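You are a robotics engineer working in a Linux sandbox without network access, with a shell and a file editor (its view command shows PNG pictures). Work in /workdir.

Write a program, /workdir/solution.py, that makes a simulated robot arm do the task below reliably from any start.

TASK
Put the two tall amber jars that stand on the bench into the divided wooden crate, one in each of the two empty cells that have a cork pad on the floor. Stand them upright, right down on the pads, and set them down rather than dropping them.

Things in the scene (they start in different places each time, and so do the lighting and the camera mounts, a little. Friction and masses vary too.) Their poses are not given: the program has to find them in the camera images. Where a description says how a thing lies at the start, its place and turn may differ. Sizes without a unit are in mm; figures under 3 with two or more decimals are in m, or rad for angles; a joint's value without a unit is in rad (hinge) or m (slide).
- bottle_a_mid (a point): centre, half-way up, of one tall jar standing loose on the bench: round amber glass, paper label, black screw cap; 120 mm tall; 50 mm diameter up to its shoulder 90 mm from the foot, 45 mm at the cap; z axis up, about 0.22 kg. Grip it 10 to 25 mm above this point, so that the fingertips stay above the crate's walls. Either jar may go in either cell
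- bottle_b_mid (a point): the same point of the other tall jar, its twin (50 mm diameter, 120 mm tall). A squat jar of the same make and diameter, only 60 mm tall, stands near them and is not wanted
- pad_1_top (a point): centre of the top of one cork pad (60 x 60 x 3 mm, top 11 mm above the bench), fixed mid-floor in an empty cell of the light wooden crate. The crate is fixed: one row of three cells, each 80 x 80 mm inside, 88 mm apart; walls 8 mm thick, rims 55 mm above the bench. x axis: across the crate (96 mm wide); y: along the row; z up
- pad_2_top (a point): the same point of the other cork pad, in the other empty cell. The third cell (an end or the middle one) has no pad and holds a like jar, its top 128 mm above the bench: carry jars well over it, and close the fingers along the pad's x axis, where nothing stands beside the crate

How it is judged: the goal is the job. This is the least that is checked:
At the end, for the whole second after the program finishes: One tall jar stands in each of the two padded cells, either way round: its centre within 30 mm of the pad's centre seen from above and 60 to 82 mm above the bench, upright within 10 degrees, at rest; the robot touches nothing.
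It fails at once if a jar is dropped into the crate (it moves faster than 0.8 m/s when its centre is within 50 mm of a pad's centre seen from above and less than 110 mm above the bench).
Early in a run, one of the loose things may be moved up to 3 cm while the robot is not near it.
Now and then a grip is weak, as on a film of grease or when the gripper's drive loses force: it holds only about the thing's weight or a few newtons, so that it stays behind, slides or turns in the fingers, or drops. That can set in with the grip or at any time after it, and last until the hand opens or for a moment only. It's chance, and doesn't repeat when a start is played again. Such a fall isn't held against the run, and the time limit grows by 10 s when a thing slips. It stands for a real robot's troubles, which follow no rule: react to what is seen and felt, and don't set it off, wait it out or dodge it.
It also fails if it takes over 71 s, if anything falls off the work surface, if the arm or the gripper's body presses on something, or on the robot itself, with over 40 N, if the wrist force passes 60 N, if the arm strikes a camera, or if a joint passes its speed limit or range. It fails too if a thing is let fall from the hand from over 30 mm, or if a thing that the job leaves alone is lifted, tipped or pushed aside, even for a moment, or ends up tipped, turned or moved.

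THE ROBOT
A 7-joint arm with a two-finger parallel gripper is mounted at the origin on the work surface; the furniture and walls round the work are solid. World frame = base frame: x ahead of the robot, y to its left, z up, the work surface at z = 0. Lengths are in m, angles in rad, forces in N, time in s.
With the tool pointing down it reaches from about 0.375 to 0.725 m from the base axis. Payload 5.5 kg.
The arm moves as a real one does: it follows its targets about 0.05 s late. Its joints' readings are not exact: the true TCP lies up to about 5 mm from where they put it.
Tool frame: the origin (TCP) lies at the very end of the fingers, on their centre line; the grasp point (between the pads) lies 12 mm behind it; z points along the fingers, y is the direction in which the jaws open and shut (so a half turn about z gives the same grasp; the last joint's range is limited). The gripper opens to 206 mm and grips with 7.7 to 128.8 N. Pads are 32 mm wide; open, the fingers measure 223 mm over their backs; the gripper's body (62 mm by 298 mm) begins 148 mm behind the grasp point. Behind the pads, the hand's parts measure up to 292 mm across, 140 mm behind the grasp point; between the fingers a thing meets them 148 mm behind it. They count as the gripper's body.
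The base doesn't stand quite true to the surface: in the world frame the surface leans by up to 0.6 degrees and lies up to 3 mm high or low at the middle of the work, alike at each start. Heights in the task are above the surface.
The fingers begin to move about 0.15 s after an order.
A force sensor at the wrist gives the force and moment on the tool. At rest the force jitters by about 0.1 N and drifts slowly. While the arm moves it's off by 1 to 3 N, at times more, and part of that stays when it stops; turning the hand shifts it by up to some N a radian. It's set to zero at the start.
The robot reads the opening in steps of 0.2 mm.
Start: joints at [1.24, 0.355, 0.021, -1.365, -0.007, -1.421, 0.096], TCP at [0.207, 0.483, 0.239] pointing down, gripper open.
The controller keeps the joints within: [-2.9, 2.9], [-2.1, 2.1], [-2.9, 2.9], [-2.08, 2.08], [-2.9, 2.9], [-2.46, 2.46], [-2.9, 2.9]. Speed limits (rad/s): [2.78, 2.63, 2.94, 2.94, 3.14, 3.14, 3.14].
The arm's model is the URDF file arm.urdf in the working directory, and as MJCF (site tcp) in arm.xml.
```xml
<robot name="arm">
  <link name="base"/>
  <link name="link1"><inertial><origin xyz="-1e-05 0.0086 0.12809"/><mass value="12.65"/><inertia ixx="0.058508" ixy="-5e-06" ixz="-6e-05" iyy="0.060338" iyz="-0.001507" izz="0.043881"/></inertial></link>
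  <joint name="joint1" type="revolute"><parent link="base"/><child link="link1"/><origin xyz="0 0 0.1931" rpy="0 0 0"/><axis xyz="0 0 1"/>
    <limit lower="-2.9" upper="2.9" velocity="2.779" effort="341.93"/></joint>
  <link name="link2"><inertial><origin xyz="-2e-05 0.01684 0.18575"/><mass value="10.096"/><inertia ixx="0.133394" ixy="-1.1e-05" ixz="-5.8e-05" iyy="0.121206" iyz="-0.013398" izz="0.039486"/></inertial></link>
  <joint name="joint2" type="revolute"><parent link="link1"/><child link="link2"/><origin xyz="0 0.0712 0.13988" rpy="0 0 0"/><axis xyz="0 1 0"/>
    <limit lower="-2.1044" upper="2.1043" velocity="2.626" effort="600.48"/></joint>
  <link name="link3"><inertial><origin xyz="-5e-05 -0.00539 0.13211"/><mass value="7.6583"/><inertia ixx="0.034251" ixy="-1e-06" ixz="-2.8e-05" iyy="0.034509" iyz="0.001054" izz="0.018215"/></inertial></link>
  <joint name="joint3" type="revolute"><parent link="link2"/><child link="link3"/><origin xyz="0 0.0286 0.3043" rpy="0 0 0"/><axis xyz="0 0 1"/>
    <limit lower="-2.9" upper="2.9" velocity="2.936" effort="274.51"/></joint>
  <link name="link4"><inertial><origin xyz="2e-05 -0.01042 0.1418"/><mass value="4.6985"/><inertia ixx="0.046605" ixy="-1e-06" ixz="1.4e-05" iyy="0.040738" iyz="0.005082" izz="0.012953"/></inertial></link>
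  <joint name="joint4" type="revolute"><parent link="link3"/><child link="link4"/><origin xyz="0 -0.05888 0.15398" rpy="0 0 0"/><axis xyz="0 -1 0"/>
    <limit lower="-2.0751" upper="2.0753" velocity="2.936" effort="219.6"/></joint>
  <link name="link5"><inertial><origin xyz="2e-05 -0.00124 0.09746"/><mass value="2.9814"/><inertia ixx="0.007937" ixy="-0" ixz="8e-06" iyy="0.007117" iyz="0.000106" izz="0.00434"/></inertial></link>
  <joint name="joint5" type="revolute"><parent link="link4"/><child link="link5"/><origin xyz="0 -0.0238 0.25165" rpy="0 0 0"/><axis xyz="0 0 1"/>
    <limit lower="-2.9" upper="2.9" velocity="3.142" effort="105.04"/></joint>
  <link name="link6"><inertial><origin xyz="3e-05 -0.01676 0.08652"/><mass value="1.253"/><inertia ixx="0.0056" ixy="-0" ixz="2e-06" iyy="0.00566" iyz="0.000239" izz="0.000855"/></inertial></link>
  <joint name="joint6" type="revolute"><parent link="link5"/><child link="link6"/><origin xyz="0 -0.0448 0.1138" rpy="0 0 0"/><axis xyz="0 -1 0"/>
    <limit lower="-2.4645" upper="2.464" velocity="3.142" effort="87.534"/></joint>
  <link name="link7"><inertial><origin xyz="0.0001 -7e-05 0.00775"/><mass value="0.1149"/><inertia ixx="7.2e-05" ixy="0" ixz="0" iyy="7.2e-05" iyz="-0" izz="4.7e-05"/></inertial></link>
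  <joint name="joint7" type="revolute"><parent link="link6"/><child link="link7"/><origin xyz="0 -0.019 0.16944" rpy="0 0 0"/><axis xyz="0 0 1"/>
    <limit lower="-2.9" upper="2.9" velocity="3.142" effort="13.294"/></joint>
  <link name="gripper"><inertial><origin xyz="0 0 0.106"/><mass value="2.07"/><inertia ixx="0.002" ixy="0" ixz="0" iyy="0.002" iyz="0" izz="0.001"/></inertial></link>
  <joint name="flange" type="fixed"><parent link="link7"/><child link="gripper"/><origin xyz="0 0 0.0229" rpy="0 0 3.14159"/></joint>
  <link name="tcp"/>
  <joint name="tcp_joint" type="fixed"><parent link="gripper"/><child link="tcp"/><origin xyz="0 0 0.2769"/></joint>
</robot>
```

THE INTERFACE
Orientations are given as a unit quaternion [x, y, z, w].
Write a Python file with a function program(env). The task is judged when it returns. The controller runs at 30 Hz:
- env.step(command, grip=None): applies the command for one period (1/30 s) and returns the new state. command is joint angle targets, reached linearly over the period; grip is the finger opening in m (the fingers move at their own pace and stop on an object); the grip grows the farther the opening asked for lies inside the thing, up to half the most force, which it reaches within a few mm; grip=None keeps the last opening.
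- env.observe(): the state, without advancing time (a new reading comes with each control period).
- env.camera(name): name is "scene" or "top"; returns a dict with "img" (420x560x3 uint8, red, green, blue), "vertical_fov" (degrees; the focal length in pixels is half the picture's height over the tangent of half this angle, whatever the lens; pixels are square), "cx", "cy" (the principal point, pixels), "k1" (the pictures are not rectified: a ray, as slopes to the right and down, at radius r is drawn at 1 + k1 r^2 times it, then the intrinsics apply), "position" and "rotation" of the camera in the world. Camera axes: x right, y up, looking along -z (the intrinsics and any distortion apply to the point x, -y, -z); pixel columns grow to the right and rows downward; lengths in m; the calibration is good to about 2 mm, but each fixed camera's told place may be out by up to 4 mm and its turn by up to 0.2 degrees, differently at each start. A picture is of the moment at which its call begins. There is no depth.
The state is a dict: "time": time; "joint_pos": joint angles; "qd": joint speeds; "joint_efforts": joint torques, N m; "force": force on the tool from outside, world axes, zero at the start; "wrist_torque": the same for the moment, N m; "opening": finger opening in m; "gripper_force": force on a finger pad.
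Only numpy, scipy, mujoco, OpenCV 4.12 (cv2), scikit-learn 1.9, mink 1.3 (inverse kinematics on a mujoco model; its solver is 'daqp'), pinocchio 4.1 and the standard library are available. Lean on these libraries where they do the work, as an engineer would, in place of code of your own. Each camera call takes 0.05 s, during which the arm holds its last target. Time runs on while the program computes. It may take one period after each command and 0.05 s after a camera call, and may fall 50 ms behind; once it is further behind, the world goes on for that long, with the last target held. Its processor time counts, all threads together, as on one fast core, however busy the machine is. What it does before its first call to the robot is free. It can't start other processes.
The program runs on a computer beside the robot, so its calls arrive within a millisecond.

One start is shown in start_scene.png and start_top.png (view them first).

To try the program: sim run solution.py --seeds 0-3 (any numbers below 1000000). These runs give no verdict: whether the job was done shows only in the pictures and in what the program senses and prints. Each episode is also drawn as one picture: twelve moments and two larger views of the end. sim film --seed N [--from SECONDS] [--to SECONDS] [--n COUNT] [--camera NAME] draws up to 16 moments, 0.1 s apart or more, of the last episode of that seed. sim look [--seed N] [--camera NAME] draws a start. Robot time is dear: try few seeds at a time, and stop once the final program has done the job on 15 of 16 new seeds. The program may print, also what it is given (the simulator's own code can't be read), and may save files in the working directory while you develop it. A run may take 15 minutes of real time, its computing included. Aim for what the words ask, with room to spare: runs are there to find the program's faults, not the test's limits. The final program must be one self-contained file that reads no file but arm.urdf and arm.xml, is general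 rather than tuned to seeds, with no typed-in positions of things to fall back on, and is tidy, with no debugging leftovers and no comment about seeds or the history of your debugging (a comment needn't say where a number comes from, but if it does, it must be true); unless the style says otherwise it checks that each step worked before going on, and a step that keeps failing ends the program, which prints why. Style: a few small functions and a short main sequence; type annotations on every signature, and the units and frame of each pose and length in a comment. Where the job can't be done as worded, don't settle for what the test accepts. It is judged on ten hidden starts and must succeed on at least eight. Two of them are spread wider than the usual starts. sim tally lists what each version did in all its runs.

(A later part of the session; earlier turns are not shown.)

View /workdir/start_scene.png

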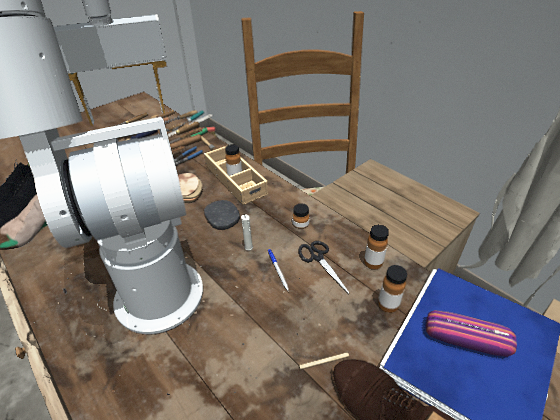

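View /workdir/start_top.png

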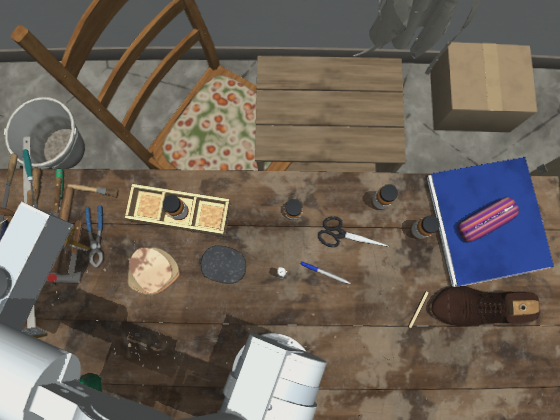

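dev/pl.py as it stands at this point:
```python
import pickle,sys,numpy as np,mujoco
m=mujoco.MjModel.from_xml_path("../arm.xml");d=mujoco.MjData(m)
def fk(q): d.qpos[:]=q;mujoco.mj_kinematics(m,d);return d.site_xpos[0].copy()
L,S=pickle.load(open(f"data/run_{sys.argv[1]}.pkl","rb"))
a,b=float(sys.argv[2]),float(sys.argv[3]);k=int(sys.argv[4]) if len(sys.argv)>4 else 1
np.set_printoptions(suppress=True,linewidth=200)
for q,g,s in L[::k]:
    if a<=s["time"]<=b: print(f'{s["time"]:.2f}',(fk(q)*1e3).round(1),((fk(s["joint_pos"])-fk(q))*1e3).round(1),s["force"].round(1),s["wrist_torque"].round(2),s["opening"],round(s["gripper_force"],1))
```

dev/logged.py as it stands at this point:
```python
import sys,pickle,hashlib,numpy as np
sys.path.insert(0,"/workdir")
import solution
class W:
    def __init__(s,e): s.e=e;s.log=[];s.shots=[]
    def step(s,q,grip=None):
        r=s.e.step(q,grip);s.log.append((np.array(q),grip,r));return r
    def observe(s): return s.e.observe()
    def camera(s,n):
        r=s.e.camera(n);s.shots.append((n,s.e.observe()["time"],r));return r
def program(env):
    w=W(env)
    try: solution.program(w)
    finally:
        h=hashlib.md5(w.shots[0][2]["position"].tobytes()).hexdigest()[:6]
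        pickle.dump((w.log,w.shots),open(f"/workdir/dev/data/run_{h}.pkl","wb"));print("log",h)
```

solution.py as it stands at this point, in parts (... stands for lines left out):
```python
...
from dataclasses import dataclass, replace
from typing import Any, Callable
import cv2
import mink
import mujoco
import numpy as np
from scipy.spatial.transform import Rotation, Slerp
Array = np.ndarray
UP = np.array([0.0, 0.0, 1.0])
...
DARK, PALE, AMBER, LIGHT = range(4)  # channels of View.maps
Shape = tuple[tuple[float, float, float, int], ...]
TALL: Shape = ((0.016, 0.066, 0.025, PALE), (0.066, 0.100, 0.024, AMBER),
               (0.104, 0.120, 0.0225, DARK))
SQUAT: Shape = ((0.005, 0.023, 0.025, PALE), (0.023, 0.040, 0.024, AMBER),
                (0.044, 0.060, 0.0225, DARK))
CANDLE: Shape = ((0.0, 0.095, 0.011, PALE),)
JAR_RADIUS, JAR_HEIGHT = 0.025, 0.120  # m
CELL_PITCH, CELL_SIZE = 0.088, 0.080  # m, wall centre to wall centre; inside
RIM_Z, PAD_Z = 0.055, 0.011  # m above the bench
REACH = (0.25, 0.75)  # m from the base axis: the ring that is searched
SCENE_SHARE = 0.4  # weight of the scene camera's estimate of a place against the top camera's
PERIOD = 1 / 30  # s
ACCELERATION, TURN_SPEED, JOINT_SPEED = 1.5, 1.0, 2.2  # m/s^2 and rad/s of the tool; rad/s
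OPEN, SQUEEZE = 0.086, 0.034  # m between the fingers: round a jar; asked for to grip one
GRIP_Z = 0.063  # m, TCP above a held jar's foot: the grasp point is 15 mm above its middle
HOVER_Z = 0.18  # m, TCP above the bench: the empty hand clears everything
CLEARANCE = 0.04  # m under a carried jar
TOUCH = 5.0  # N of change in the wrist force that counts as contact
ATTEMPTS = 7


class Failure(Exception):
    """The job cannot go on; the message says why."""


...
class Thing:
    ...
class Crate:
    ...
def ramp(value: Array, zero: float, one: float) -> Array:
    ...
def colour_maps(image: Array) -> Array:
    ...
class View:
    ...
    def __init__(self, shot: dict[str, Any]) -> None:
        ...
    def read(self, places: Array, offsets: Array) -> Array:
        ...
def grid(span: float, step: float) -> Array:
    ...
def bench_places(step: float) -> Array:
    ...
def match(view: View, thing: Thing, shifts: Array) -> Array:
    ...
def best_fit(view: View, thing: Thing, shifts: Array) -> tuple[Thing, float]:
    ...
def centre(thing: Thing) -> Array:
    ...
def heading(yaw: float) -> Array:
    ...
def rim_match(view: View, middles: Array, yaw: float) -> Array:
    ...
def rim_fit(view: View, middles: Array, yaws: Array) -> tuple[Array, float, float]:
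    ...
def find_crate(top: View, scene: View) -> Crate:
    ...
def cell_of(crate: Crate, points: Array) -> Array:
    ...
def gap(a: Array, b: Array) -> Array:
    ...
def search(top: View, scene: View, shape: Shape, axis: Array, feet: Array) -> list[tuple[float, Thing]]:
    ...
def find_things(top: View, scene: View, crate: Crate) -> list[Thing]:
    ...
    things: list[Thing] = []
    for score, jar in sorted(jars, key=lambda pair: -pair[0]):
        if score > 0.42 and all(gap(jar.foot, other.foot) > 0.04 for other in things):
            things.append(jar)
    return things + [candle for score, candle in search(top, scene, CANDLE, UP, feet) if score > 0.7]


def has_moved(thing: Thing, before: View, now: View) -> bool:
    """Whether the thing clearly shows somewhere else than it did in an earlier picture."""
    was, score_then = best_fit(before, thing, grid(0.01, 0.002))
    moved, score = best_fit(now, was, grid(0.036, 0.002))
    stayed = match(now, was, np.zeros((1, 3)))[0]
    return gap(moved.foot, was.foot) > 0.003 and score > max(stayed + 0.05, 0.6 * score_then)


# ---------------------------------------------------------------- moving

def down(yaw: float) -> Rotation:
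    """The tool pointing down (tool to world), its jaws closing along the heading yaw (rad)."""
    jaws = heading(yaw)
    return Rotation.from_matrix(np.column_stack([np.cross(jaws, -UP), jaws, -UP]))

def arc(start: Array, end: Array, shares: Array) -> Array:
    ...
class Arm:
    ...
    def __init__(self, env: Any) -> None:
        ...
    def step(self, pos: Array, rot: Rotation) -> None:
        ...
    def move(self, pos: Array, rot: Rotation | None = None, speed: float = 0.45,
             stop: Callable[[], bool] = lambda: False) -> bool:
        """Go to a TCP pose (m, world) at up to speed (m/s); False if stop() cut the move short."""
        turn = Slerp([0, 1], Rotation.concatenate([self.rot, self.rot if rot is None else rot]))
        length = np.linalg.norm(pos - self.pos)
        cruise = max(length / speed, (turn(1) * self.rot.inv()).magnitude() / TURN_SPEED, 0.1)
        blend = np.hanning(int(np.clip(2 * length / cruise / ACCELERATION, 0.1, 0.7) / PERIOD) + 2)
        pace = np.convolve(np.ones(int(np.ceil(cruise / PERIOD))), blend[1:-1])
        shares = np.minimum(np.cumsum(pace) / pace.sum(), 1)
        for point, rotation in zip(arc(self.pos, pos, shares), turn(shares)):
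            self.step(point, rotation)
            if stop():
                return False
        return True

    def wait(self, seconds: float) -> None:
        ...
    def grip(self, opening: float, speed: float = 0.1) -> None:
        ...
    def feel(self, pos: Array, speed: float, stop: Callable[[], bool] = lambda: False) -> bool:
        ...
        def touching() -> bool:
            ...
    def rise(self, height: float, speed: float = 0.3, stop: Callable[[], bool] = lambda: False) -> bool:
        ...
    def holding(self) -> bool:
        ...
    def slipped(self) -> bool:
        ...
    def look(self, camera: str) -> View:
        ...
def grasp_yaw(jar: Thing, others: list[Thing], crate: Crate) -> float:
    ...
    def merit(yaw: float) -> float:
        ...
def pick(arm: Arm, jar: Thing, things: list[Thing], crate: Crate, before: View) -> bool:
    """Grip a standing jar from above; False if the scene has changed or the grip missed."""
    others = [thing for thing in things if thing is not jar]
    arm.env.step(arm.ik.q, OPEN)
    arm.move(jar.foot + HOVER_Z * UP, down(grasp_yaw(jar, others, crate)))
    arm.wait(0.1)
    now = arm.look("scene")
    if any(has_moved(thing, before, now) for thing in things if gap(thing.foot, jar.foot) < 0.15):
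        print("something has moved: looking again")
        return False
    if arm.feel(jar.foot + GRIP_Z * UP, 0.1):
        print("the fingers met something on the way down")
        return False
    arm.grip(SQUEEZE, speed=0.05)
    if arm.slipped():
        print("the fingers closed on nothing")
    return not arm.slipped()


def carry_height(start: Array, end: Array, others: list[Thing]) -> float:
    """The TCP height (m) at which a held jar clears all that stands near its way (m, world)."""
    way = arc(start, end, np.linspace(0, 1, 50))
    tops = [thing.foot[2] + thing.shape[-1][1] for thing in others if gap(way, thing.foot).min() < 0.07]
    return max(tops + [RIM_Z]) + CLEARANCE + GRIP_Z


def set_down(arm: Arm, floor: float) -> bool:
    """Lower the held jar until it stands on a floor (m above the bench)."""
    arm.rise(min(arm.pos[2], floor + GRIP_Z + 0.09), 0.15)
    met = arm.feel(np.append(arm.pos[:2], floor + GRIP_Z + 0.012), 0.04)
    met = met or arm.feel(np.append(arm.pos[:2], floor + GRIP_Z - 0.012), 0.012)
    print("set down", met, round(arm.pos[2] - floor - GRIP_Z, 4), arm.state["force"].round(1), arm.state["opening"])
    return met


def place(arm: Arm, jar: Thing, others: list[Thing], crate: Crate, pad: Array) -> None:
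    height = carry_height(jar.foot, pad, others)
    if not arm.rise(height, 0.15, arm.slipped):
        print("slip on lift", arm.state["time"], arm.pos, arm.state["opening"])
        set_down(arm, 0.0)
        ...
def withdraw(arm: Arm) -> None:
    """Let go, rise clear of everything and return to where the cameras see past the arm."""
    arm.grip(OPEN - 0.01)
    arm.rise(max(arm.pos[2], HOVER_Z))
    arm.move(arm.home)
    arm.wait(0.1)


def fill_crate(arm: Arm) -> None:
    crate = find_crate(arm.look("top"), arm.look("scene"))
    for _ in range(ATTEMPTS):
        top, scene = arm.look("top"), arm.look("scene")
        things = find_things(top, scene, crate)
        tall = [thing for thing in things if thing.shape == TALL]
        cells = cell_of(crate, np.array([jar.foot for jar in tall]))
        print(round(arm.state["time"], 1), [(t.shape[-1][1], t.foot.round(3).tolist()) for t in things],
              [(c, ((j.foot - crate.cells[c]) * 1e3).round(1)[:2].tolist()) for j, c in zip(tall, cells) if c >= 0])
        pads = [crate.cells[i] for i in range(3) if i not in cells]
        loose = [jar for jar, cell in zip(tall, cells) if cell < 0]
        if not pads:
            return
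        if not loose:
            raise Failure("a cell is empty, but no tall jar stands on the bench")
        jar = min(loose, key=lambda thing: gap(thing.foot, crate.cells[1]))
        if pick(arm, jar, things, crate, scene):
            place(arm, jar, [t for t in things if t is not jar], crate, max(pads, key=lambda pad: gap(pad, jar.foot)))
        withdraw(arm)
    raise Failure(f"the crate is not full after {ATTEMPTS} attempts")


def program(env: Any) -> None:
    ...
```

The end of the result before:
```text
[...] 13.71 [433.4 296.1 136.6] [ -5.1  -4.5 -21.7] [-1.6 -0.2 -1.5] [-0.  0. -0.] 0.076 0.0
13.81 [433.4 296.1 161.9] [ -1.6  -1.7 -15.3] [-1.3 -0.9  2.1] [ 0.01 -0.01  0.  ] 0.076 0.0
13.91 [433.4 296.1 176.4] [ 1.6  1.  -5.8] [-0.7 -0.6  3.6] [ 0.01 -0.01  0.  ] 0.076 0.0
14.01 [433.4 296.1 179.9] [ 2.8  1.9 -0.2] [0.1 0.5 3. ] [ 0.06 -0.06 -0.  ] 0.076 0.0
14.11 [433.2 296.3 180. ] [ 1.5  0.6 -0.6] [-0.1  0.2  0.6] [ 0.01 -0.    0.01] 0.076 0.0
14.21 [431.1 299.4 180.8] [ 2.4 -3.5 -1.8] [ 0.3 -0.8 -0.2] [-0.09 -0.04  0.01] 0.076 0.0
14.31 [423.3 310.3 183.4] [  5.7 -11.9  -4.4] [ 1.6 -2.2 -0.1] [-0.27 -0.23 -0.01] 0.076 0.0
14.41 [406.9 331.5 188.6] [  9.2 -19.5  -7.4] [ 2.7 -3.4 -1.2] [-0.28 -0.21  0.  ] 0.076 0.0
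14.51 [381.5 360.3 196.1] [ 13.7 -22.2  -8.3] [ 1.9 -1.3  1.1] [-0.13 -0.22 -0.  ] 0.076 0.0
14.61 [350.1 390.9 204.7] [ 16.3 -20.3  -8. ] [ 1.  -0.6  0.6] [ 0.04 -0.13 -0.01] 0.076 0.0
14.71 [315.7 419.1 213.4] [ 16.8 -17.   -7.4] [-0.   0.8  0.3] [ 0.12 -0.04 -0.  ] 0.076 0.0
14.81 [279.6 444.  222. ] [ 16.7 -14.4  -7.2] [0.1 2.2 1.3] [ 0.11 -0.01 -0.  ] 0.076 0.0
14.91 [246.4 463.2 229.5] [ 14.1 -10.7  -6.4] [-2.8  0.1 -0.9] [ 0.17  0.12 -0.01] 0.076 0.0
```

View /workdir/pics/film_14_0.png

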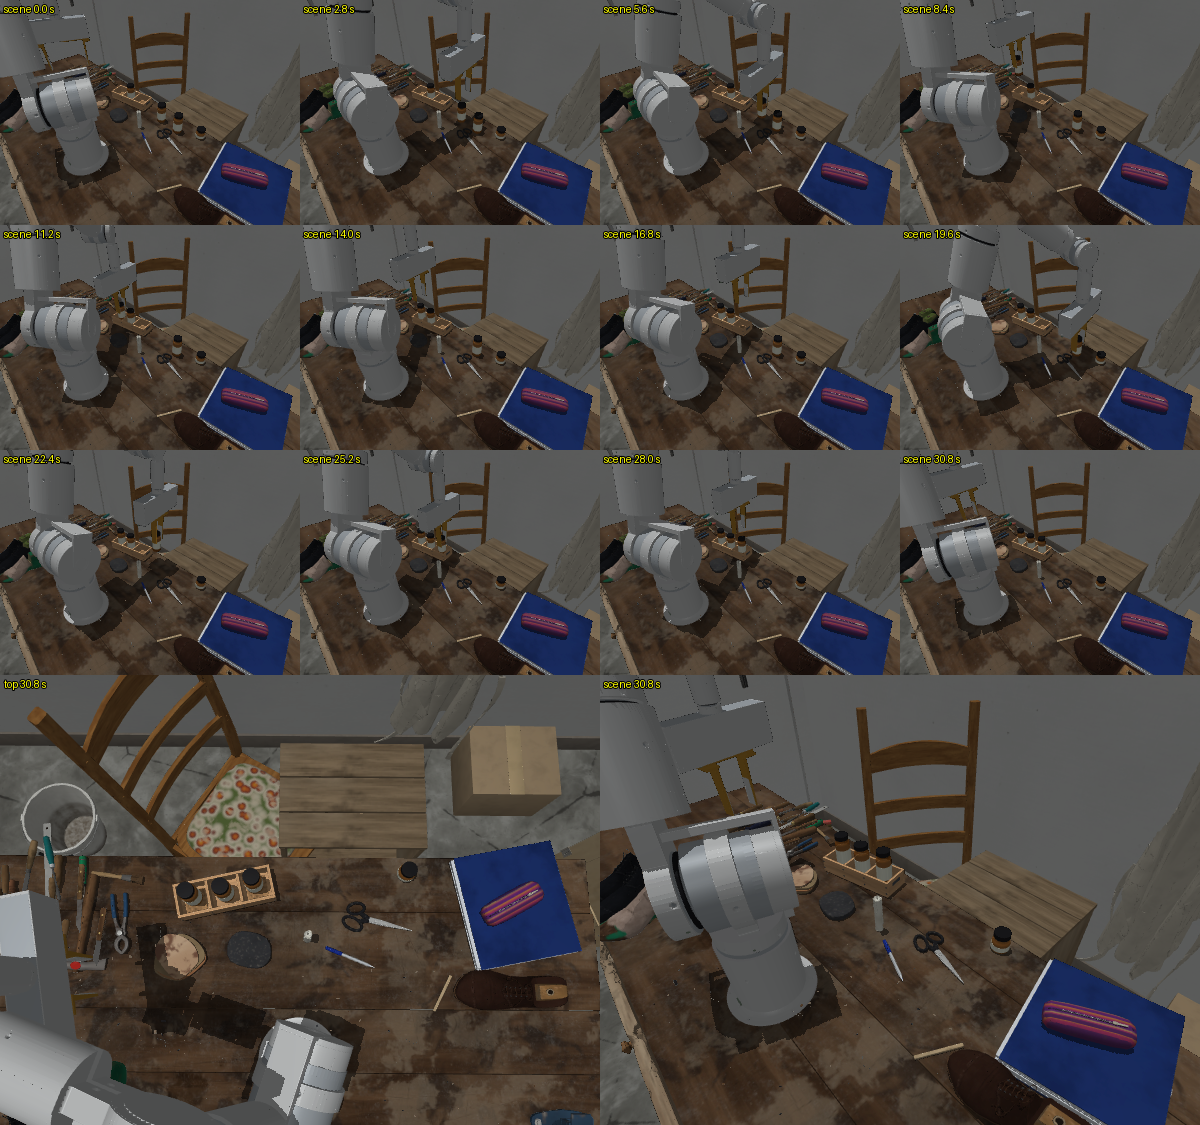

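```bash
cd /workdir/dev; cat > t3.py <<'E'
import pickle,sys
sys.path.insert(0,"/workdir")
from solution import *
for h in sys.argv[1:]:
    L,S=pickle.load(open(f"data/run_{h}.pkl","rb"))
    V=[View(s[2]) for s in S];c=find_crate(V[0],V[1]);T=find_things(V[2],V[3],c)
    for (n,t,_),v in zip(S,V):
        if n=="scene": print(round(t,1),[((best_fit(v,x,grid(.036,.002))[0].foot-x.foot)[:2]*1e3).round().tolist()+[bool(has_moved(x,V[3],v))] for x in T])
E
python3 t3.py 4b7a49 0764fe; python3 pl.py 4b7a49 12.2 12.6; python3 pl.py 4b7a49 19.2 21 2;  python3 pl.py 4b7a49 25.5 27 2
```

```text
0.1 [[-1.0, 2.0, False], [-1.0, 2.0, False], [-2.0, 0.0, False], [-1.0, 2.0, False], [4.0, 9.0, False]]
0.4 [[-1.0, 2.0, False], [-1.0, 2.0, False], [-2.0, 0.0, False], [-1.0, 1.0, False], [3.0, 9.0, False]]
2.5 [[-1.0, 2.0, False], [-1.0, 2.0, False], [-2.0, 0.0, False], [-1.0, 1.0, False], [3.0, 9.0, False]]
15.5 [[8.0, 14.0, True], [15.0, 19.0, False], [-2.0, 0.0, False], [-1.0, 2.0, False], [6.0, 11.0, False]]
17.9 [[9.0, 15.0, True], [14.0, 20.0, False], [-3.0, 0.0, False], [-1.0, 2.0, False], [5.0, 11.0, False]]
29.4 [[-6.0, 5.0, False], [15.0, 21.0, False], [-2.0, 0.0, False], [-1.0, 2.0, False], [7.0, 13.0, False]]
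0.1 [[3.0, -1.0, False], [3.0, -1.0, False], [2.0, -4.0, False], [-36.0, -36.0, True], [9.0, 7.0, False]]
0.3 [[3.0, -1.0, False], [3.0, -1.0, False], [2.0, -4.0, False], [-36.0, -36.0, True], [11.0, 11.0, False]]
2.4 [[3.0, -1.0, False], [3.0, -0.0, False], [2.0, -3.0, False], [-36.0, -36.0, True], [7.0, 5.0, False]]
14.1 [[-6.0, -20.0, True], [-2.0, -23.0, False], [2.0, -4.0, False], [3.0, -4.0, False], [11.0, 11.0, False]]
16.6 [[-6.0, -20.0, True], [-7.0, -3.0, False], [2.0, -4.0, False], [-3.0, -9.0, False], [10.0, 10.0, False]]
30.4 [[34.0, 26.0, False], [-2.0, -23.0, False], [2.0, -4.0, False], [4.0, -4.0, False], [10.0, 9.0, False]]
12.21 [433.4 296.1  76. ] [0.1 0.  0.5] [-0.4 -0.2 -1.7] [-0.01  0.02 -0.01] 0.0488 64.4
12.24 [433.4 296.1  75.6] [ 0.1 -0.   0.5] [-0.3  0.2 -1.9] [-0.01  0.01 -0.  ] 0.0488 64.4
12.28 [433.4 296.1  75.2] [ 0.1 -0.   0.5] [-0.5  0.3 -2. ] [-0.    0.01 -0.01] 0.0488 64.4
12.31 [433.4 296.1  74.8] [ 0.1 -0.   0.5] [-0.4  0.1 -1.8] [ 0.    0.02 -0.  ] 0.0488 64.4
12.34 [433.4 296.1  74.4] [ 0.1 -0.   0.5] [-0.4  0.3 -1.8] [-0.    0.02 -0.01] 0.0488 64.4
12.38 [433.4 296.1  74. ] [0.1 0.  0.6] [-4.6  1.  24.1] [0.13 1.52 0.01] 0.0488 64.4
12.41 [433.4 296.1  74. ] [ 0.2 -0.1  0.5] [-5.9  0.3 37.8] [0.07 1.84 0.01] 0.0488 64.4
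12.44 [433.4 296.1  74. ] [ 0.1 -0.1  0.5] [-6.5  1.  36.9] [0.28 2.02 0.02] 0.0488 64.4
12.47 [433.4 296.1  74. ] [ 0.2 -0.1  0.6] [-7.   1.6 36.1] [0.48 2.18 0.03] 0.0488 64.4
12.51 [433.4 296.1  74. ] [ 0.2 -0.2  0.5] [-7.   1.9 35.5] [0.55 2.26 0.04] 0.0488 64.4
12.54 [433.4 296.1  74. ] [ 0.2 -0.2  0.6] [-7.   1.8 35.5] [0.56 2.26 0.03] 0.0488 64.4
12.57 [433.4 296.1  74. ] [ 0.2 -0.2  0.5] [1.7 2.5 4.4] [ 0.32 -0.14 -0.01] 0.049600000000000005 1.0
19.24 [ 468.1 -179.1   65.1] [0.1 0.4 3.6] [-1.2  0.1  0.1] [ 0. -0.  0.] 0.08600000000000001 0.0
19.31 [ 468.1 -179.1   63. ] [-0.7  0.6 -0.1] [-0.6 -0.4 -1.7] [-0.02 -0.05  0.  ] 0.08600000000000001 0.0
19.38 [ 468.1 -179.1   63. ] [-2.3  1.1 -2.6] [-2.1  0.2 -2.1] [0.05 0.18 0.01] 0.08600000000000001 0.0
19.44 [ 468.1 -179.1   63. ] [-2.3  1.1 -2.7] [-0.8  0.1 -0.1] [ 0.01  0.04 -0.  ] 0.08600000000000001 0.0
19.51 [ 468.1 -179.1   63. ] [-2.3  1.1 -2.6] [-0.2 -0.   0. ] [ 0.01 -0.01  0.01] 0.08560000000000001 0.0
19.57 [ 468.1 -179.1   63. ] [-2.3  1.  -2.7] [-0.2  0.1  0. ] [ 0.01 -0.    0.01] 0.08320000000000001 0.0
19.64 [ 468.1 -179.1   63. ] [-2.3  0.8 -2.6] [-0.5  0.3  0. ] [ 0.01  0.02 -0.  ] 0.08 0.0
19.71 [ 468.1 -179.1   63. ] [-2.   0.5 -2.4] [-0.6 -0.  -0.1] [0.01 0.03 0.  ] 0.07680000000000001 0.0
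19.77 [ 468.1 -179.1   63. ] [-1.3  0.1 -1.9] [-0.4  0.1  0.1] [ 0.  0. -0.] 0.0736 0.0
19.84 [ 468.1 -179.1   63. ] [-0.7 -0.1 -1.2] [-0.6 -0.2 -0.3] [-0.    0.01 -0.  ] 0.0704 0.0
19.91 [ 468.1 -179.1   63. ] [-0.2 -0.3 -0.7] [-0.4 -0.1  0.1] [ 0.02  0.01 -0.01] 0.06720000000000001 0.0
19.98 [ 468.1 -179.1   63. ] [ 0.1 -0.4 -0.3] [-0.4 -0.1  0.1] [-0.    0.02 -0.  ] 0.06380000000000001 0.0
20.04 [ 468.1 -179.1   63. ] [ 0.2 -0.4 -0.2] [-0.5  0.1  0.2] [0.02 0.02 0.  ] 0.0606 0.0
20.11 [ 468.1 -179.1   63. ] [ 0.2 -0.4 -0.1] [-0.3  0.   0.1] [0.01 0.02 0.  ] 0.0574 0.0
20.18 [ 468.1 -179.1   63. ] [ 0.2 -0.4 -0.1] [-1.1  0.  -0.2] [0.   0.14 0.  ] 0.054200000000000005 0.1
20.24 [ 468.1 -179.1   63. ] [ 0.2 -0.4 -0.1] [-1.   0.1 -0.2] [ 0.01  0.09 -0.  ] 0.050800000000000005 0.1
20.31 [ 468.1 -179.1   63. ] [ 0.2 -0.4 -0.1] [-0.2  0.3 -0.7] [ 0.04 -0.05 -0.01] 0.0492 64.4
20.38 [ 468.1 -179.1   63. ] [ 0.2 -0.4 -0.1] [-0.2  0.1 -0.9] [ 0.02 -0.06  0.01] 0.049 64.4
20.44 [ 468.1 -179.1   63. ] [ 0.2 -0.4 -0.1] [-0.1  0.2 -0.9] [ 0.03 -0.05 -0.01] 0.049 64.4
20.51 [ 468.1 -179.1   63. ] [ 0.3 -0.4 -0.1] [-0.1  0.2 -0.9] [ 0.03 -0.05 -0.  ] 0.049 64.4
20.57 [ 468.1 -179.1   63. ] [ 0.3 -0.4 -0.1] [-0.3  0.1 -2.2] [ 0.01  0.01 -0.  ] 0.049 64.4
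20.64 [ 468.1 -179.1   63.3] [ 0.4 -0.4 -0.3] [-0.4 -0.  -2.3] [ 0.01  0.03 -0.01] 0.049 64.4
20.71 [ 468.1 -179.1   66.7] [ 0.2 -0.4 -3.2] [ 0.6 -0.2 -4.5] [-0.03 -0.11 -0.  ] 0.049 64.4
20.77 [ 468.1 -179.1   74.9] [-1.9  0.2 -8. ] [-1.1 -0.5 -5.1] [0.   0.02 0.  ] 0.049 64.4
20.84 [ 468.1 -179.1   84.4] [-3.2  0.6 -9.3] [-1.7  0.5 -3.8] [0.05 0.18 0.  ] 0.049 64.4
20.91 [ 468.1 -179.1   93.9] [-1.7  0.2 -7.7] [-0.4 -0.5 -3.3] [ 0.    0.02 -0.  ] 0.049 64.4
20.98 [ 468.1 -179.1  103.4] [ 0.4 -0.4 -6. ] [ 1.  -1.  -2.5] [-0.02 -0.06  0.  ] 0.049 64.4
25.51 [471.4 124.3  84. ] [0.3 0.3 0.8] [-0.2 -0.3 -2.2] [-0.01  0.01  0.  ] 0.049 64.4
25.57 [471.4 124.3  83.2] [1.1 0.6 1.4] [ 0.  -0.  -1.9] [-0.   -0.03 -0.01] 0.049 64.4
25.64 [471.4 124.3  82.4] [1.1 0.6 1.4] [-0.4  0.2 -2.1] [ 0. -0.  0.] 0.049 64.4
25.71 [471.4 124.3  81.6] [0.7 0.5 1.1] [-0.8  0.1 -2. ] [-0.02  0.02  0.01] 0.049 64.4
25.77 [471.4 124.3  80.8] [0.2 0.3 0.7] [-0.6  0.3 -1.9] [-0.02  0.03  0.  ] 0.049 64.4
25.84 [471.4 124.3  80. ] [-0.1  0.2  0.5] [-0.5 -0.1 -2.1] [-0.01  0.03  0.  ] 0.049 64.4
25.91 [471.4 124.3  79.2] [-0.1  0.2  0.4] [-0.4  0.1 -2.1] [-0.    0.03  0.  ] 0.049 64.4
25.98 [471.4 124.3  78.4] [-0.   0.2  0.5] [-0.6  0.1 -2. ] [-0.01  0.02 -0.01] 0.049 64.4
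26.04 [471.4 124.3  78. ] [0.1 0.2 0.3] [-3.   0.4 30.3] [ 0.19  1.24 -0.  ] 0.049 64.4
26.11 [471.4 124.3  78. ] [0.1 0.2 0.3] [-3.1  0.5 31.7] [0.17 1.29 0.  ] 0.049 64.4
26.18 [471.4 124.3  78. ] [0.1 0.2 0.3] [-3.2  0.6 31.5] [0.18 1.31 0.01] 0.049 64.4
26.24 [471.4 124.3  78. ] [0.2 0.3 0.1] [-0.1 -0.1  0.8] [-0.01 -0.03  0.  ] 0.0516 0.0
26.31 [471.4 124.3  78. ] [0.3 0.3 0.1] [-0.6  0.1 -0. ] [ 0.02  0.04 -0.01] 0.0568 0.0
26.38 [471.4 124.3  78. ] [0.2 0.3 0.1] [-0.2 -0.   0.4] [-0.   -0.01 -0.  ] 0.0626 0.0
26.44 [471.4 124.3  78. ] [0.2 0.3 0.1] [-0.4  0.   0.2] [0.01 0.01 0.  ] 0.06860000000000001 0.0
26.51 [471.4 124.3  78. ] [0.2 0.3 0.1] [-0.4  0.   0.2] [-0.    0.01 -0.01] 0.0738 0.0
26.57 [471.4 124.3  78. ] [0.1 0.3 0.1] [-0.4  0.   0.2] [0.   0.02 0.  ] 0.07540000000000001 0.0
26.64 [471.4 124.3  78. ] [0.1 0.3 0.1] [-0.4  0.   0.2] [ 0.    0.02 -0.01] 0.0758 0.0
26.71 [471.4 124.3  78. ] [0.1 0.2 0. ] [-0.4 -0.   0.1] [-0.    0.01 -0.  ] 0.076 0.0
26.77 [471.4 124.3  78. ] [0.1 0.2 0. ] [-0.5  0.1  0.1] [-0.    0.02 -0.01] 0.076 0.0
26.84 [471.4 124.3  78. ] [0.1 0.2 0.1] [-0.8  0.1  0.1] [0.01 0.02 0.  ] 0.076 0.0
26.91 [471.4 124.3  78. ] [0.2 0.  0.1] [-0.5  0.   0. ] [-0.01  0.02  0.  ] 0.076 0.0
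26.98 [471.4 124.3  78.1] [ 0.2 -0.   0. ] [-0.5  0.   0.1] [ 0.    0.01 -0.01] 0.076 0.0
```

```bash
cd /workdir; cat > dev/exp.py <<'E'
import sys
sys.path.insert(0,"/workdir")
from solution import *
def program(env):
    arm=Arm(env);top,scene=arm.look("top"),arm.look("scene")
    c=find_crate(top,scene);T=find_things(top,scene,c)
    jar=[t for t in T if t.shape==TALL and t.foot[2]==0][0]
    print(pick(arm,jar,T,c,scene),arm.state["opening"])
    arm.rise(GRIP_Z+.01,.05)
    for w in (.044,.046,.047,.0475,.048,.0485,.049):
        env.step(arm.ik.q,w);arm.wait(.3);print(w,arm.state["opening"],arm.state["gripper_force"],arm.state["force"].round(1))
    env.step(arm.ik.q,.0485);arm.wait(.3)
    def log():
        print(round(arm.pos[2],4),arm.state["force"].round(1),arm.state["opening"],round(arm.state["gripper_force"],1));return arm.state["force"][2]>40
    arm.rise(GRIP_Z-.008,.02,log)
E
sim run dev/exp.py --seeds 2
```

```text
seed 2: ran (10.37 s, 0.12 s of it while the program computed)
  peaks (forces smoothed over 0.04 s; joint_speed as a share of its limit): {'wrist_N': 55.37, 'joint_speed': 0.36}
  printed:
    True 0.049
    0.044 0.049 64.35885049686476 [-0.1  0.1 -2.5]
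    0.046 0.049 64.35940853320062 [-0.1  0.2 -2.5]
    0.047 0.049 64.398747459054 [ 0.3  0.  -2.7]
    0.0475 0.049 62.04619936645031 [ 0.1 -0.1 -2.5]
    0.048 0.049 45.87263636291027 [ 0.1 -0.  -2.4]
    0.0485 0.0492 30.193555802106857 [ 0.  -0.  -2.4]
    0.049 0.0494 15.538030620664358 [ 0.1 -0.  -2.4]
    0.0728 [ 0.1  0.  -2.5] 0.0492 30.2
    0.0723 [ 0.3 -0.1 -1.9] 0.0492 30.2
    0.0717 [ 0.4 -0.3 -2. ] 0.0492 30.2
    0.071 [ 0.7 -0.3 -2.4] 0.0492 30.2
    0.0703 [ 0.6 -0.5 -2.2] 0.0492 30.2
    0.0697 [-0.3  0.5 -2.3] 0.0492 30.2
    0.069 [-0.3  0.2 -2.4] 0.0492 30.2
    0.0683 [ 0.4 -0.1 -3.1] 0.0492 30.2
    0.0677 [ 0.  -0.1 -2.8] 0.0492 30.2
    0.067 [ 0.2 -0.2 -2.3] 0.0492 30.2
    0.0663 [-0.1 -0.4 -2.4] 0.0492 30.2
    0.0657 [ 0.  -0.  -2.2] 0.0492 30.2
    0.065 [ 0.2  0.2 -2.3] 0.0492 30.2
    0.0643 [ 0.   0.1 -2.5] 0.0492 30.2
    0.0637 [-0.  -0.1 -2.7] 0.0492 30.2
    0.063 [-0.3 -0.  -2.3] 0.0492 30.2
    0.0623 [-0.1  0.2 -0.3] 0.0492 30.2
    0.0617 [-0.7  4.4 48.1] 0.0492 30.5
seed 2 drawn, picture: /workdir/pics/film_15_2.png
1 run
```

```bash
cd /workdir; python3 - <<'E'
s=open("solution.py").read()
a=s.index("def has_moved(");b=s.index("# ---------------------------------------------------------------- moving")
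s=s[:a]+'''def has_moved(thing: Thing, before: View, now: View) -> bool:
    """Whether, between two pictures, the thing has faded at its place and appeared beside it."""
    was, new = best_fit(before, thing, grid(0.01, 0.002))[0], best_fit(now, thing, grid(0.04, 0.002))[0]
    shifts = np.array([was.foot, new.foot]) - thing.foot
    lost, gained = (match(now, thing, shifts) - match(before, thing, shifts)) * [-1, 1]
    return bool(lost > 0.06 and gained > 0.06)


'''+s[b:]
s=s.replace("np.clip(2 * length / cruise / ACCELERATION, 0.1, 0.7)","np.clip(2 * length / cruise / ACCELERATION, 0.3, 0.7)")
a=s.index("    def grip(");b=s.index("    def feel(")
s=s[:a]+'''    def fingers(self, opening: float) -> list[dict[str, Any]]:
        """Take the fingers gently to an opening (m) until they rest; the states on the way."""
        start = self.state["opening"]
        widths = np.linspace(start, opening, int(abs(opening - start) / FINGER_SPEED / PERIOD) + 2)
        states = [self.env.step(self.ik.q, float(width)) for width in widths]
        self.wait(0.3)
        return states

    def close(self) -> Array:
        """Grip; return where the jar stood from the TCP (m, world), felt by which finger met it first."""
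        states = self.fingers(SQUEEZE)
        jaws = self.rot.apply([0, 1, 0])
        moment = np.array([state["wrist_torque"] @ np.cross(jaws, UP) for state in states])  # N m
        moment -= moment[:5].mean()
        first = np.argmax(abs(moment) > 0.045)
        print("close", moment.round(2).tolist(), states[first]["opening"])
        lead = (states[first]["opening"] - 2 * JAR_RADIUS) / 2 if first else 0.0
        return jaws * np.sign(moment[first]) * max(lead, 0.0)

    def ease_grip(self) -> None:
        """Grip lightly, so that the jar gives way in the fingers before a contact grows hard."""
        opening = self.state["opening"] - 0.0005
        for _ in range(2):
            self.env.step(self.ik.q, opening)
            self.wait(0.25)
            opening += (self.state["gripper_force"] - LIGHT_GRIP) / GRIP_STIFFNESS

'''+s[b:]
s=s.replace('''    arm.grip(SQUEEZE, speed=0.05)
''','''    arm.wait(0.4)
    print("felt", (arm.close()*1e3).round(1), jar.foot.round(3))
''').replace("arm.grip(OPEN - 0.01)","arm.fingers(OPEN - 0.01)")
a=s.index("def set_down(");b=s.index("    print(\"set down\"")
s=s[:a]+'''def set_down(arm: Arm, floor: float) -> bool:
    """Lower the held jar until it stands on a floor (m above the bench)."""
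    arm.rise(min(arm.pos[2], floor + GRIP_Z + 0.085), 0.15)
    arm.wait(0.2)
    arm.look("scene"); arm.look("top")
    arm.ease_grip()
    met = arm.feel(np.append(arm.pos[:2], floor + GRIP_Z + 0.008), 0.06)
    met = met or arm.feel(np.append(arm.pos[:2], floor + GRIP_Z - 0.010), 0.006)
'''+s[b:]
s=s.replace('arm.state["force"].round(1), arm.state["opening"])','arm.state["force"].round(1), arm.state["opening"], round(arm.state["gripper_force"]), arm.pos.round(3))')
s=s.replace("ATTEMPTS = 7","FINGER_SPEED = 0.045  # m/s\nLIGHT_GRIP, GRIP_STIFFNESS = 13.0, 31e3  # N on a pad; N per m of opening asked for\nATTEMPTS = 7")
s=s.replace('''print(round(arm.state["time"], 1), [(t.shape[-1][1], t.foot.round(3).tolist()) for t in things],
              [(c,''','''print(round(arm.state["time"], 1), [(t.shape[-1][1], t.foot[:2].round(3).tolist()) for t in things if t.foot[2]==0],
              [(int(c),''')
open("solution.py","w").write(s)
E
sim run dev/logged.py --seeds 2-7
```

```text
seed 2: ran (41.16 s, 0.34 s of it while the program computed)
  peaks (forces smoothed over 0.04 s; joint_speed as a share of its limit): {'wrist_N': 16.42, 'joint_speed': 0.36}
  printed:
    0.0 [(0.12, [0.446, -0.3]), (0.12, [0.492, -0.081]), (0.06, [0.493, -0.215]), (0.095, [0.336, 0.045])] [(1, [0.4, 0.4])]
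    something has moved: looking again
    5.6 [(0.12, [0.501, -0.054]), (0.12, [0.446, -0.3]), (0.06, [0.493, -0.215]), (0.095, [0.336, 0.045])] [(1, [0.4, 0.4])]
    close [0.01, 0.01, -0.01, -0.01, -0.0, 0.01, 0.01, 0.0, 0.01, 0.0, 0.01, -0.01, -0.0, 0.0, -0.0, -0.01, -0.01, -0.0, -0.01, 0.0, -0.01, -0.0, -0.0, -0.01, -0.07, -0.07, -0.04, -0.04, -0.05, -0.04, 0.3, -0.02, -0.01, 0.0, 0.0, 0.0] 0.0584
    felt [-4.2  0.6  0. ] [ 0.501 -0.054  0.   ]
    set down True 0.0003 [-2.5  1.1 13.7] 0.0494 13 [0.49  0.301 0.074]
    22.6 [(0.12, [0.446, -0.301]), (0.06, [0.493, -0.215]), (0.095, [0.336, 0.045])] [(1, [0.2, 0.2]), (2, [6.6, 4.6])]
    close [0.0, 0.0, -0.01, 0.0, 0.01, -0.0, -0.0, -0.01, 0.0, 0.0, 0.01, 0.0, -0.0, -0.0, -0.01, -0.01, 0.0, -0.01, -0.01, -0.01, -0.0, -0.01, -0.01, -0.01, -0.01, -0.01, -0.11, -0.11, -0.08, -0.1, 0.11, 0.01, 0.0, 0.0, 0.01, 0.0] 0.055400000000000005
    felt [-2.7  0.4 -0. ] [ 0.446 -0.301  0.   ]
    set down True 0.0001 [-1.2  2.1  9. ] 0.0494 15 [0.464 0.127 0.074]
    39.7 [(0.06, [0.493, -0.215]), (0.095, [0.336, 0.045])] [(1, [0.1, 0.1]), (0, [6.1, 3.9]), (2, [6.7, 4.8])]
    done: a tall jar stands in every cell
    log 7bef62
seed 3: ran (34.51 s, 0.17 s of it while the program computed)
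  peaks (forces smoothed over 0.04 s; joint_speed as a share of its limit): {'wrist_N': 20.0, 'joint_speed': 0.4}
  printed:
    0.0 [(0.06, [0.498, -0.176]), (0.12, [0.441, -0.314]), (0.12, [0.474, -0.071]), (0.095, [0.305, 0.035])] [(2, [-0.0, -0.7])]
    close [0.01, 0.01, -0.0, -0.01, -0.0, 0.0, 0.0, 0.0, -0.0, 0.0, 0.0, 0.0, -0.0, -0.0, -0.01, -0.0, -0.01, -0.01, -0.0, 0.0, -0.01, -0.01, -0.01, -0.01, -0.01, -0.12, -0.12, -0.09, -0.09, -0.1, 0.22, 0.02, 0.01, 0.01, 0.01, 0.01] 0.0568
    felt [-3.4 -0.1  0. ] [ 0.474 -0.071  0.   ]
    set down True 0.0001 [-1.5  1.   8.3] 0.0494 15 [0.452 0.175 0.074]
    15.9 [(0.06, [0.498, -0.175]), (0.12, [0.441, -0.314]), (0.095, [0.305, 0.035])] [(2, [-0.4, -1.3]), (1, [4.0, 2.4])]
    close [-0.01, 0.01, -0.01, 0.0, 0.01, 0.02, 0.0, 0.01, 0.01, 0.01, 0.01, 0.01, 0.01, -0.0, -0.0, 0.01, -0.01, 0.01, -0.01, -0.0, 0.0, -0.0, 0.0, 0.0, 0.0, -0.0, -0.01, 0.0, -0.05, -0.06, 0.26, 0.08, 0.05, 0.06, 0.07, 0.07] 0.0524
    felt [-1.2 -0.  -0. ] [ 0.441 -0.314  0.   ]
    set down True -0.0001 [-2.2  1.6 16.3] 0.0494 14 [0.455 0.087 0.074]
    33.0 [(0.06, [0.498, -0.176]), (0.095, [0.305, 0.035])] [(0, [4.4, 4.3]), (2, [-0.4, -1.3]), (1, [4.2, 2.4])]
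    done: a tall jar stands in every cell
    log a3c2ee
seed 4: ran (36.17 s, 0.27 s of it while the program computed)
  peaks (forces smoothed over 0.04 s; joint_speed as a share of its limit): {'wrist_N': 15.13, 'joint_speed': 0.36}
  printed:
    0.0 [(0.12, [0.508, -0.123]), (0.12, [0.454, -0.267]), (0.06, [0.373, -0.051]), (0.095, [0.347, 0.009])] [(0, [2.3, -0.3])]
    close [0.01, 0.01, -0.02, -0.0, 0.0, -0.0, -0.0, -0.01, -0.0, -0.0, -0.0, -0.02, -0.01, -0.01, -0.02, -0.01, -0.02, -0.01, -0.01, -0.01, -0.01, -0.02, -0.02, -0.0, -0.01, -0.01, -0.01, -0.01, -0.01, 0.19, -0.13, -0.06, -0.08, -0.07, -0.06, -0.07] 0.051000000000000004
    felt [ 0.5 -0.  -0. ] [ 0.508 -0.123  0.   ]
    set down True 0.0009 [-0.6  0.9  3.5] 0.049600000000000005 17 [0.434 0.357 0.075]
    16.7 [(0.12, [0.454, -0.267]), (0.06, [0.373, -0.051]), (0.095, [0.347, 0.009])] [(0, [2.2, -0.3]), (2, [1.9, 5.0])]
    close [0.01, 0.01, -0.01, -0.01, 0.0, -0.0, 0.0, 0.01, 0.01, 0.01, 0.01, 0.01, 0.01, 0.0, -0.0, -0.0, 0.0, -0.0, 0.01, -0.0, 0.01, 0.01, -0.01, 0.0, 0.01, 0.01, 0.0, 0.13, 0.15, 0.12, -0.19, 0.03, 0.02, 0.03, 0.03, 0.02] 0.054
    felt [ 2.  -0.1  0. ] [ 0.454 -0.267  0.   ]
    set down True 0.0005 [-2.4  1.5 11.7] 0.049800000000000004 17 [0.428 0.269 0.074]
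    34.7 [(0.06, [0.373, -0.051]), (0.095, [0.347, 0.009])] [(1, [1.5, 4.3]), (0, [2.0, -0.5]), (2, [1.9, 5.1])]
    done: a tall jar stands in every cell
    log 27b5c5
seed 5: ran (38.91 s, 0.54 s of it while the program computed)
  peaks (forces smoothed over 0.04 s; joint_speed as a share of its limit): {'wrist_N': 14.08, 'joint_speed': 0.4}
  printed:
    0.0 [(0.06, [0.476, -0.376]), (0.12, [0.463, -0.043]), (0.12, [0.516, -0.193]), (0.095, [0.327, -0.044])] [(0, [-0.9, 1.5])]
    close [0.02, -0.01, -0.01, -0.01, -0.0, 0.01, 0.0, -0.0, -0.0, 0.01, 0.01, 0.0, -0.0, -0.01, -0.0, -0.0, 0.0, -0.0, 0.0, 0.0, 0.0, 0.01, -0.0, 0.0, 0.01, -0.06, -0.07, -0.05, -0.04, -0.06, 0.2, -0.0, 0.03, 0.02, 0.02, 0.01] 0.0568
    felt [-3.4 -0.1 -0. ] [ 0.463 -0.043  0.   ]
    set down True -0.01 [-0.7  0.5  3.1] 0.0494 15 [0.46  0.403 0.064]
    19.5 [(0.06, [0.476, -0.376]), (0.12, [0.535, -0.207]), (0.095, [0.327, -0.044])] [(0, [-0.8, 1.8]), (2, [1.2, -5.1])]
    close [0.01, -0.0, -0.01, -0.01, 0.01, 0.01, 0.0, 0.01, 0.01, -0.0, 0.01, 0.0, 0.01, 0.0, -0.0, -0.01, 0.01, -0.0, 0.0, 0.0, -0.0, 0.0, 0.01, 0.0, -0.0, 0.01, 0.0, -0.28, -0.04, -0.05, 0.28, 0.04, 0.03, 0.05, 0.05, 0.05] 0.054
    felt [-2.  -0.1  0. ] [ 0.535 -0.207  0.   ]
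    set down True 0.0009 [-0.9  0.5  4.3] 0.0494 13 [0.463 0.315 0.075]
    37.4 [(0.06, [0.476, -0.376]), (0.095, [0.327, -0.044])] [(1, [5.9, 6.4]), (0, [-0.6, 1.8]), (2, [1.5, -4.2])]
    done: a tall jar stands in every cell
    log a2ac83
seed 6: ran (34.97 s, 0.33 s of it while the program computed)
  peaks (forces smoothed over 0.04 s; joint_speed as a share of its limit): {'wrist_N': 19.01, 'joint_speed': 0.36}
  printed:
    0.0 [(0.12, [0.481, -0.228]), (0.06, [0.513, -0.082]), (0.12, [0.477, 0.033]), (0.095, [0.339, -0.048])] [(1, [0.5, -1.0])]
    close [0.01, 0.01, 0.01, -0.01, -0.01, -0.01, -0.0, -0.01, 0.01, 0.01, -0.01, -0.01, -0.01, -0.0, -0.02, -0.02, -0.01, -0.02, -0.01, -0.01, -0.0, -0.4, -0.12, -0.1, -0.13, -0.12, -0.1, -0.1, -0.1, -0.09, 0.06, 0.07, 0.05, 0.05, 0.05, 0.05] 0.06280000000000001
    felt [-6.3  1.  -0. ] [0.477 0.033 0.   ]
    set down True 0.0003 [-1.8  0.6 10.1] 0.049800000000000004 17 [0.463 0.338 0.074]
    16.8 [(0.12, [0.481, -0.228]), (0.06, [0.513, -0.082]), (0.095, [0.339, -0.048])] [(1, [0.7, -0.9]), (2, [7.1, 2.4])]
    close [0.01, 0.01, -0.01, 0.0, -0.01, 0.0, 0.0, 0.0, 0.01, 0.01, 0.01, -0.01, -0.0, -0.01, -0.01, -0.01, -0.01, -0.01, -0.01, -0.02, -0.01, -0.02, -0.01, -0.09, -0.04, -0.02, -0.04, -0.04, -0.03, -0.03, 0.33, -0.04, -0.01, -0.02, -0.02, -0.02] 0.059800000000000006
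    felt [-4.8  0.8 -0. ] [ 0.481 -0.228  0.   ]
    set down True 0.0003 [-2.4  2.3 12.8] 0.0494 13 [0.435 0.164 0.074]
    33.5 [(0.06, [0.513, -0.082]), (0.095, [0.339, -0.048])] [(0, [7.0, 4.7]), (1, [0.5, -1.3]), (2, [7.1, 2.4])]
    done: a tall jar stands in every cell
    log a1a2fa
seed 7: ran (33.69 s, 0.26 s of it while the program computed)
  peaks (forces smoothed over 0.04 s; joint_speed as a share of its limit): {'wrist_N': 18.74, 'joint_speed': 0.37}
  printed:
    0.0 [(0.12, [0.494, -0.23]), (0.12, [0.442, 0.042]), (0.06, [0.435, -0.35]), (0.095, [0.304, -0.058])] [(2, [0.7, -0.1])]
    close [0.0, -0.02, -0.0, 0.0, 0.01, 0.01, 0.01, 0.02, 0.01, 0.02, 0.01, 0.02, -0.0, 0.0, -0.0, 0.0, -0.0, 0.01, 0.0, 0.01, 0.01, -0.01, 0.0, 0.0, -0.29, -0.03, -0.01, -0.03, -0.03, -0.01, 0.2, -0.04, 0.01, 0.0, 0.0, -0.0] 0.0584
    felt [-4.2  0.5 -0. ] [0.442 0.042 0.   ]
    set down True -0.0001 [-2.4  0.8 14.6] 0.0494 14 [0.466 0.25  0.074]
    15.5 [(0.12, [0.517, -0.221]), (0.06, [0.435, -0.35]), (0.095, [0.304, -0.058])] [(1, [5.1, 0.8]), (2, [0.5, 0.6])]
    close [0.0, 0.01, -0.01, -0.0, -0.0, 0.01, 0.0, 0.01, -0.01, 0.01, -0.0, -0.0, -0.0, -0.0, -0.01, -0.01, -0.01, -0.01, -0.01, -0.01, -0.01, -0.01, -0.01, -0.01, -0.0, -0.01, -0.03, -0.06, -0.06, -0.05, 0.37, -0.04, -0.0, -0.01, -0.0, -0.01] 0.054
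    felt [-2.   0.3  0. ] [ 0.517 -0.221  0.   ]
    set down True 0.0003 [-2.2  1.6 12.8] 0.0494 13 [0.455 0.163 0.074]
    32.2 [(0.06, [0.435, -0.35]), (0.095, [0.304, -0.058])] [(0, [5.3, 3.2]), (1, [4.9, 0.2]), (2, [0.5, 0.7])]
    done: a tall jar stands in every cell
    log ce06a0
seed 2 drawn, picture: /workdir/pics/film_21_2.png
seed 3 drawn, picture: /workdir/pics/film_21_3.png
seed 4 drawn, picture: /workdir/pics/film_21_4.png
seed 5 drawn, picture: /workdir/pics/film_21_5.png
seed 6 drawn, picture: /workdir/pics/film_21_6.png
seed 7 drawn, picture: /workdir/pics/film_21_7.png
6 run
```

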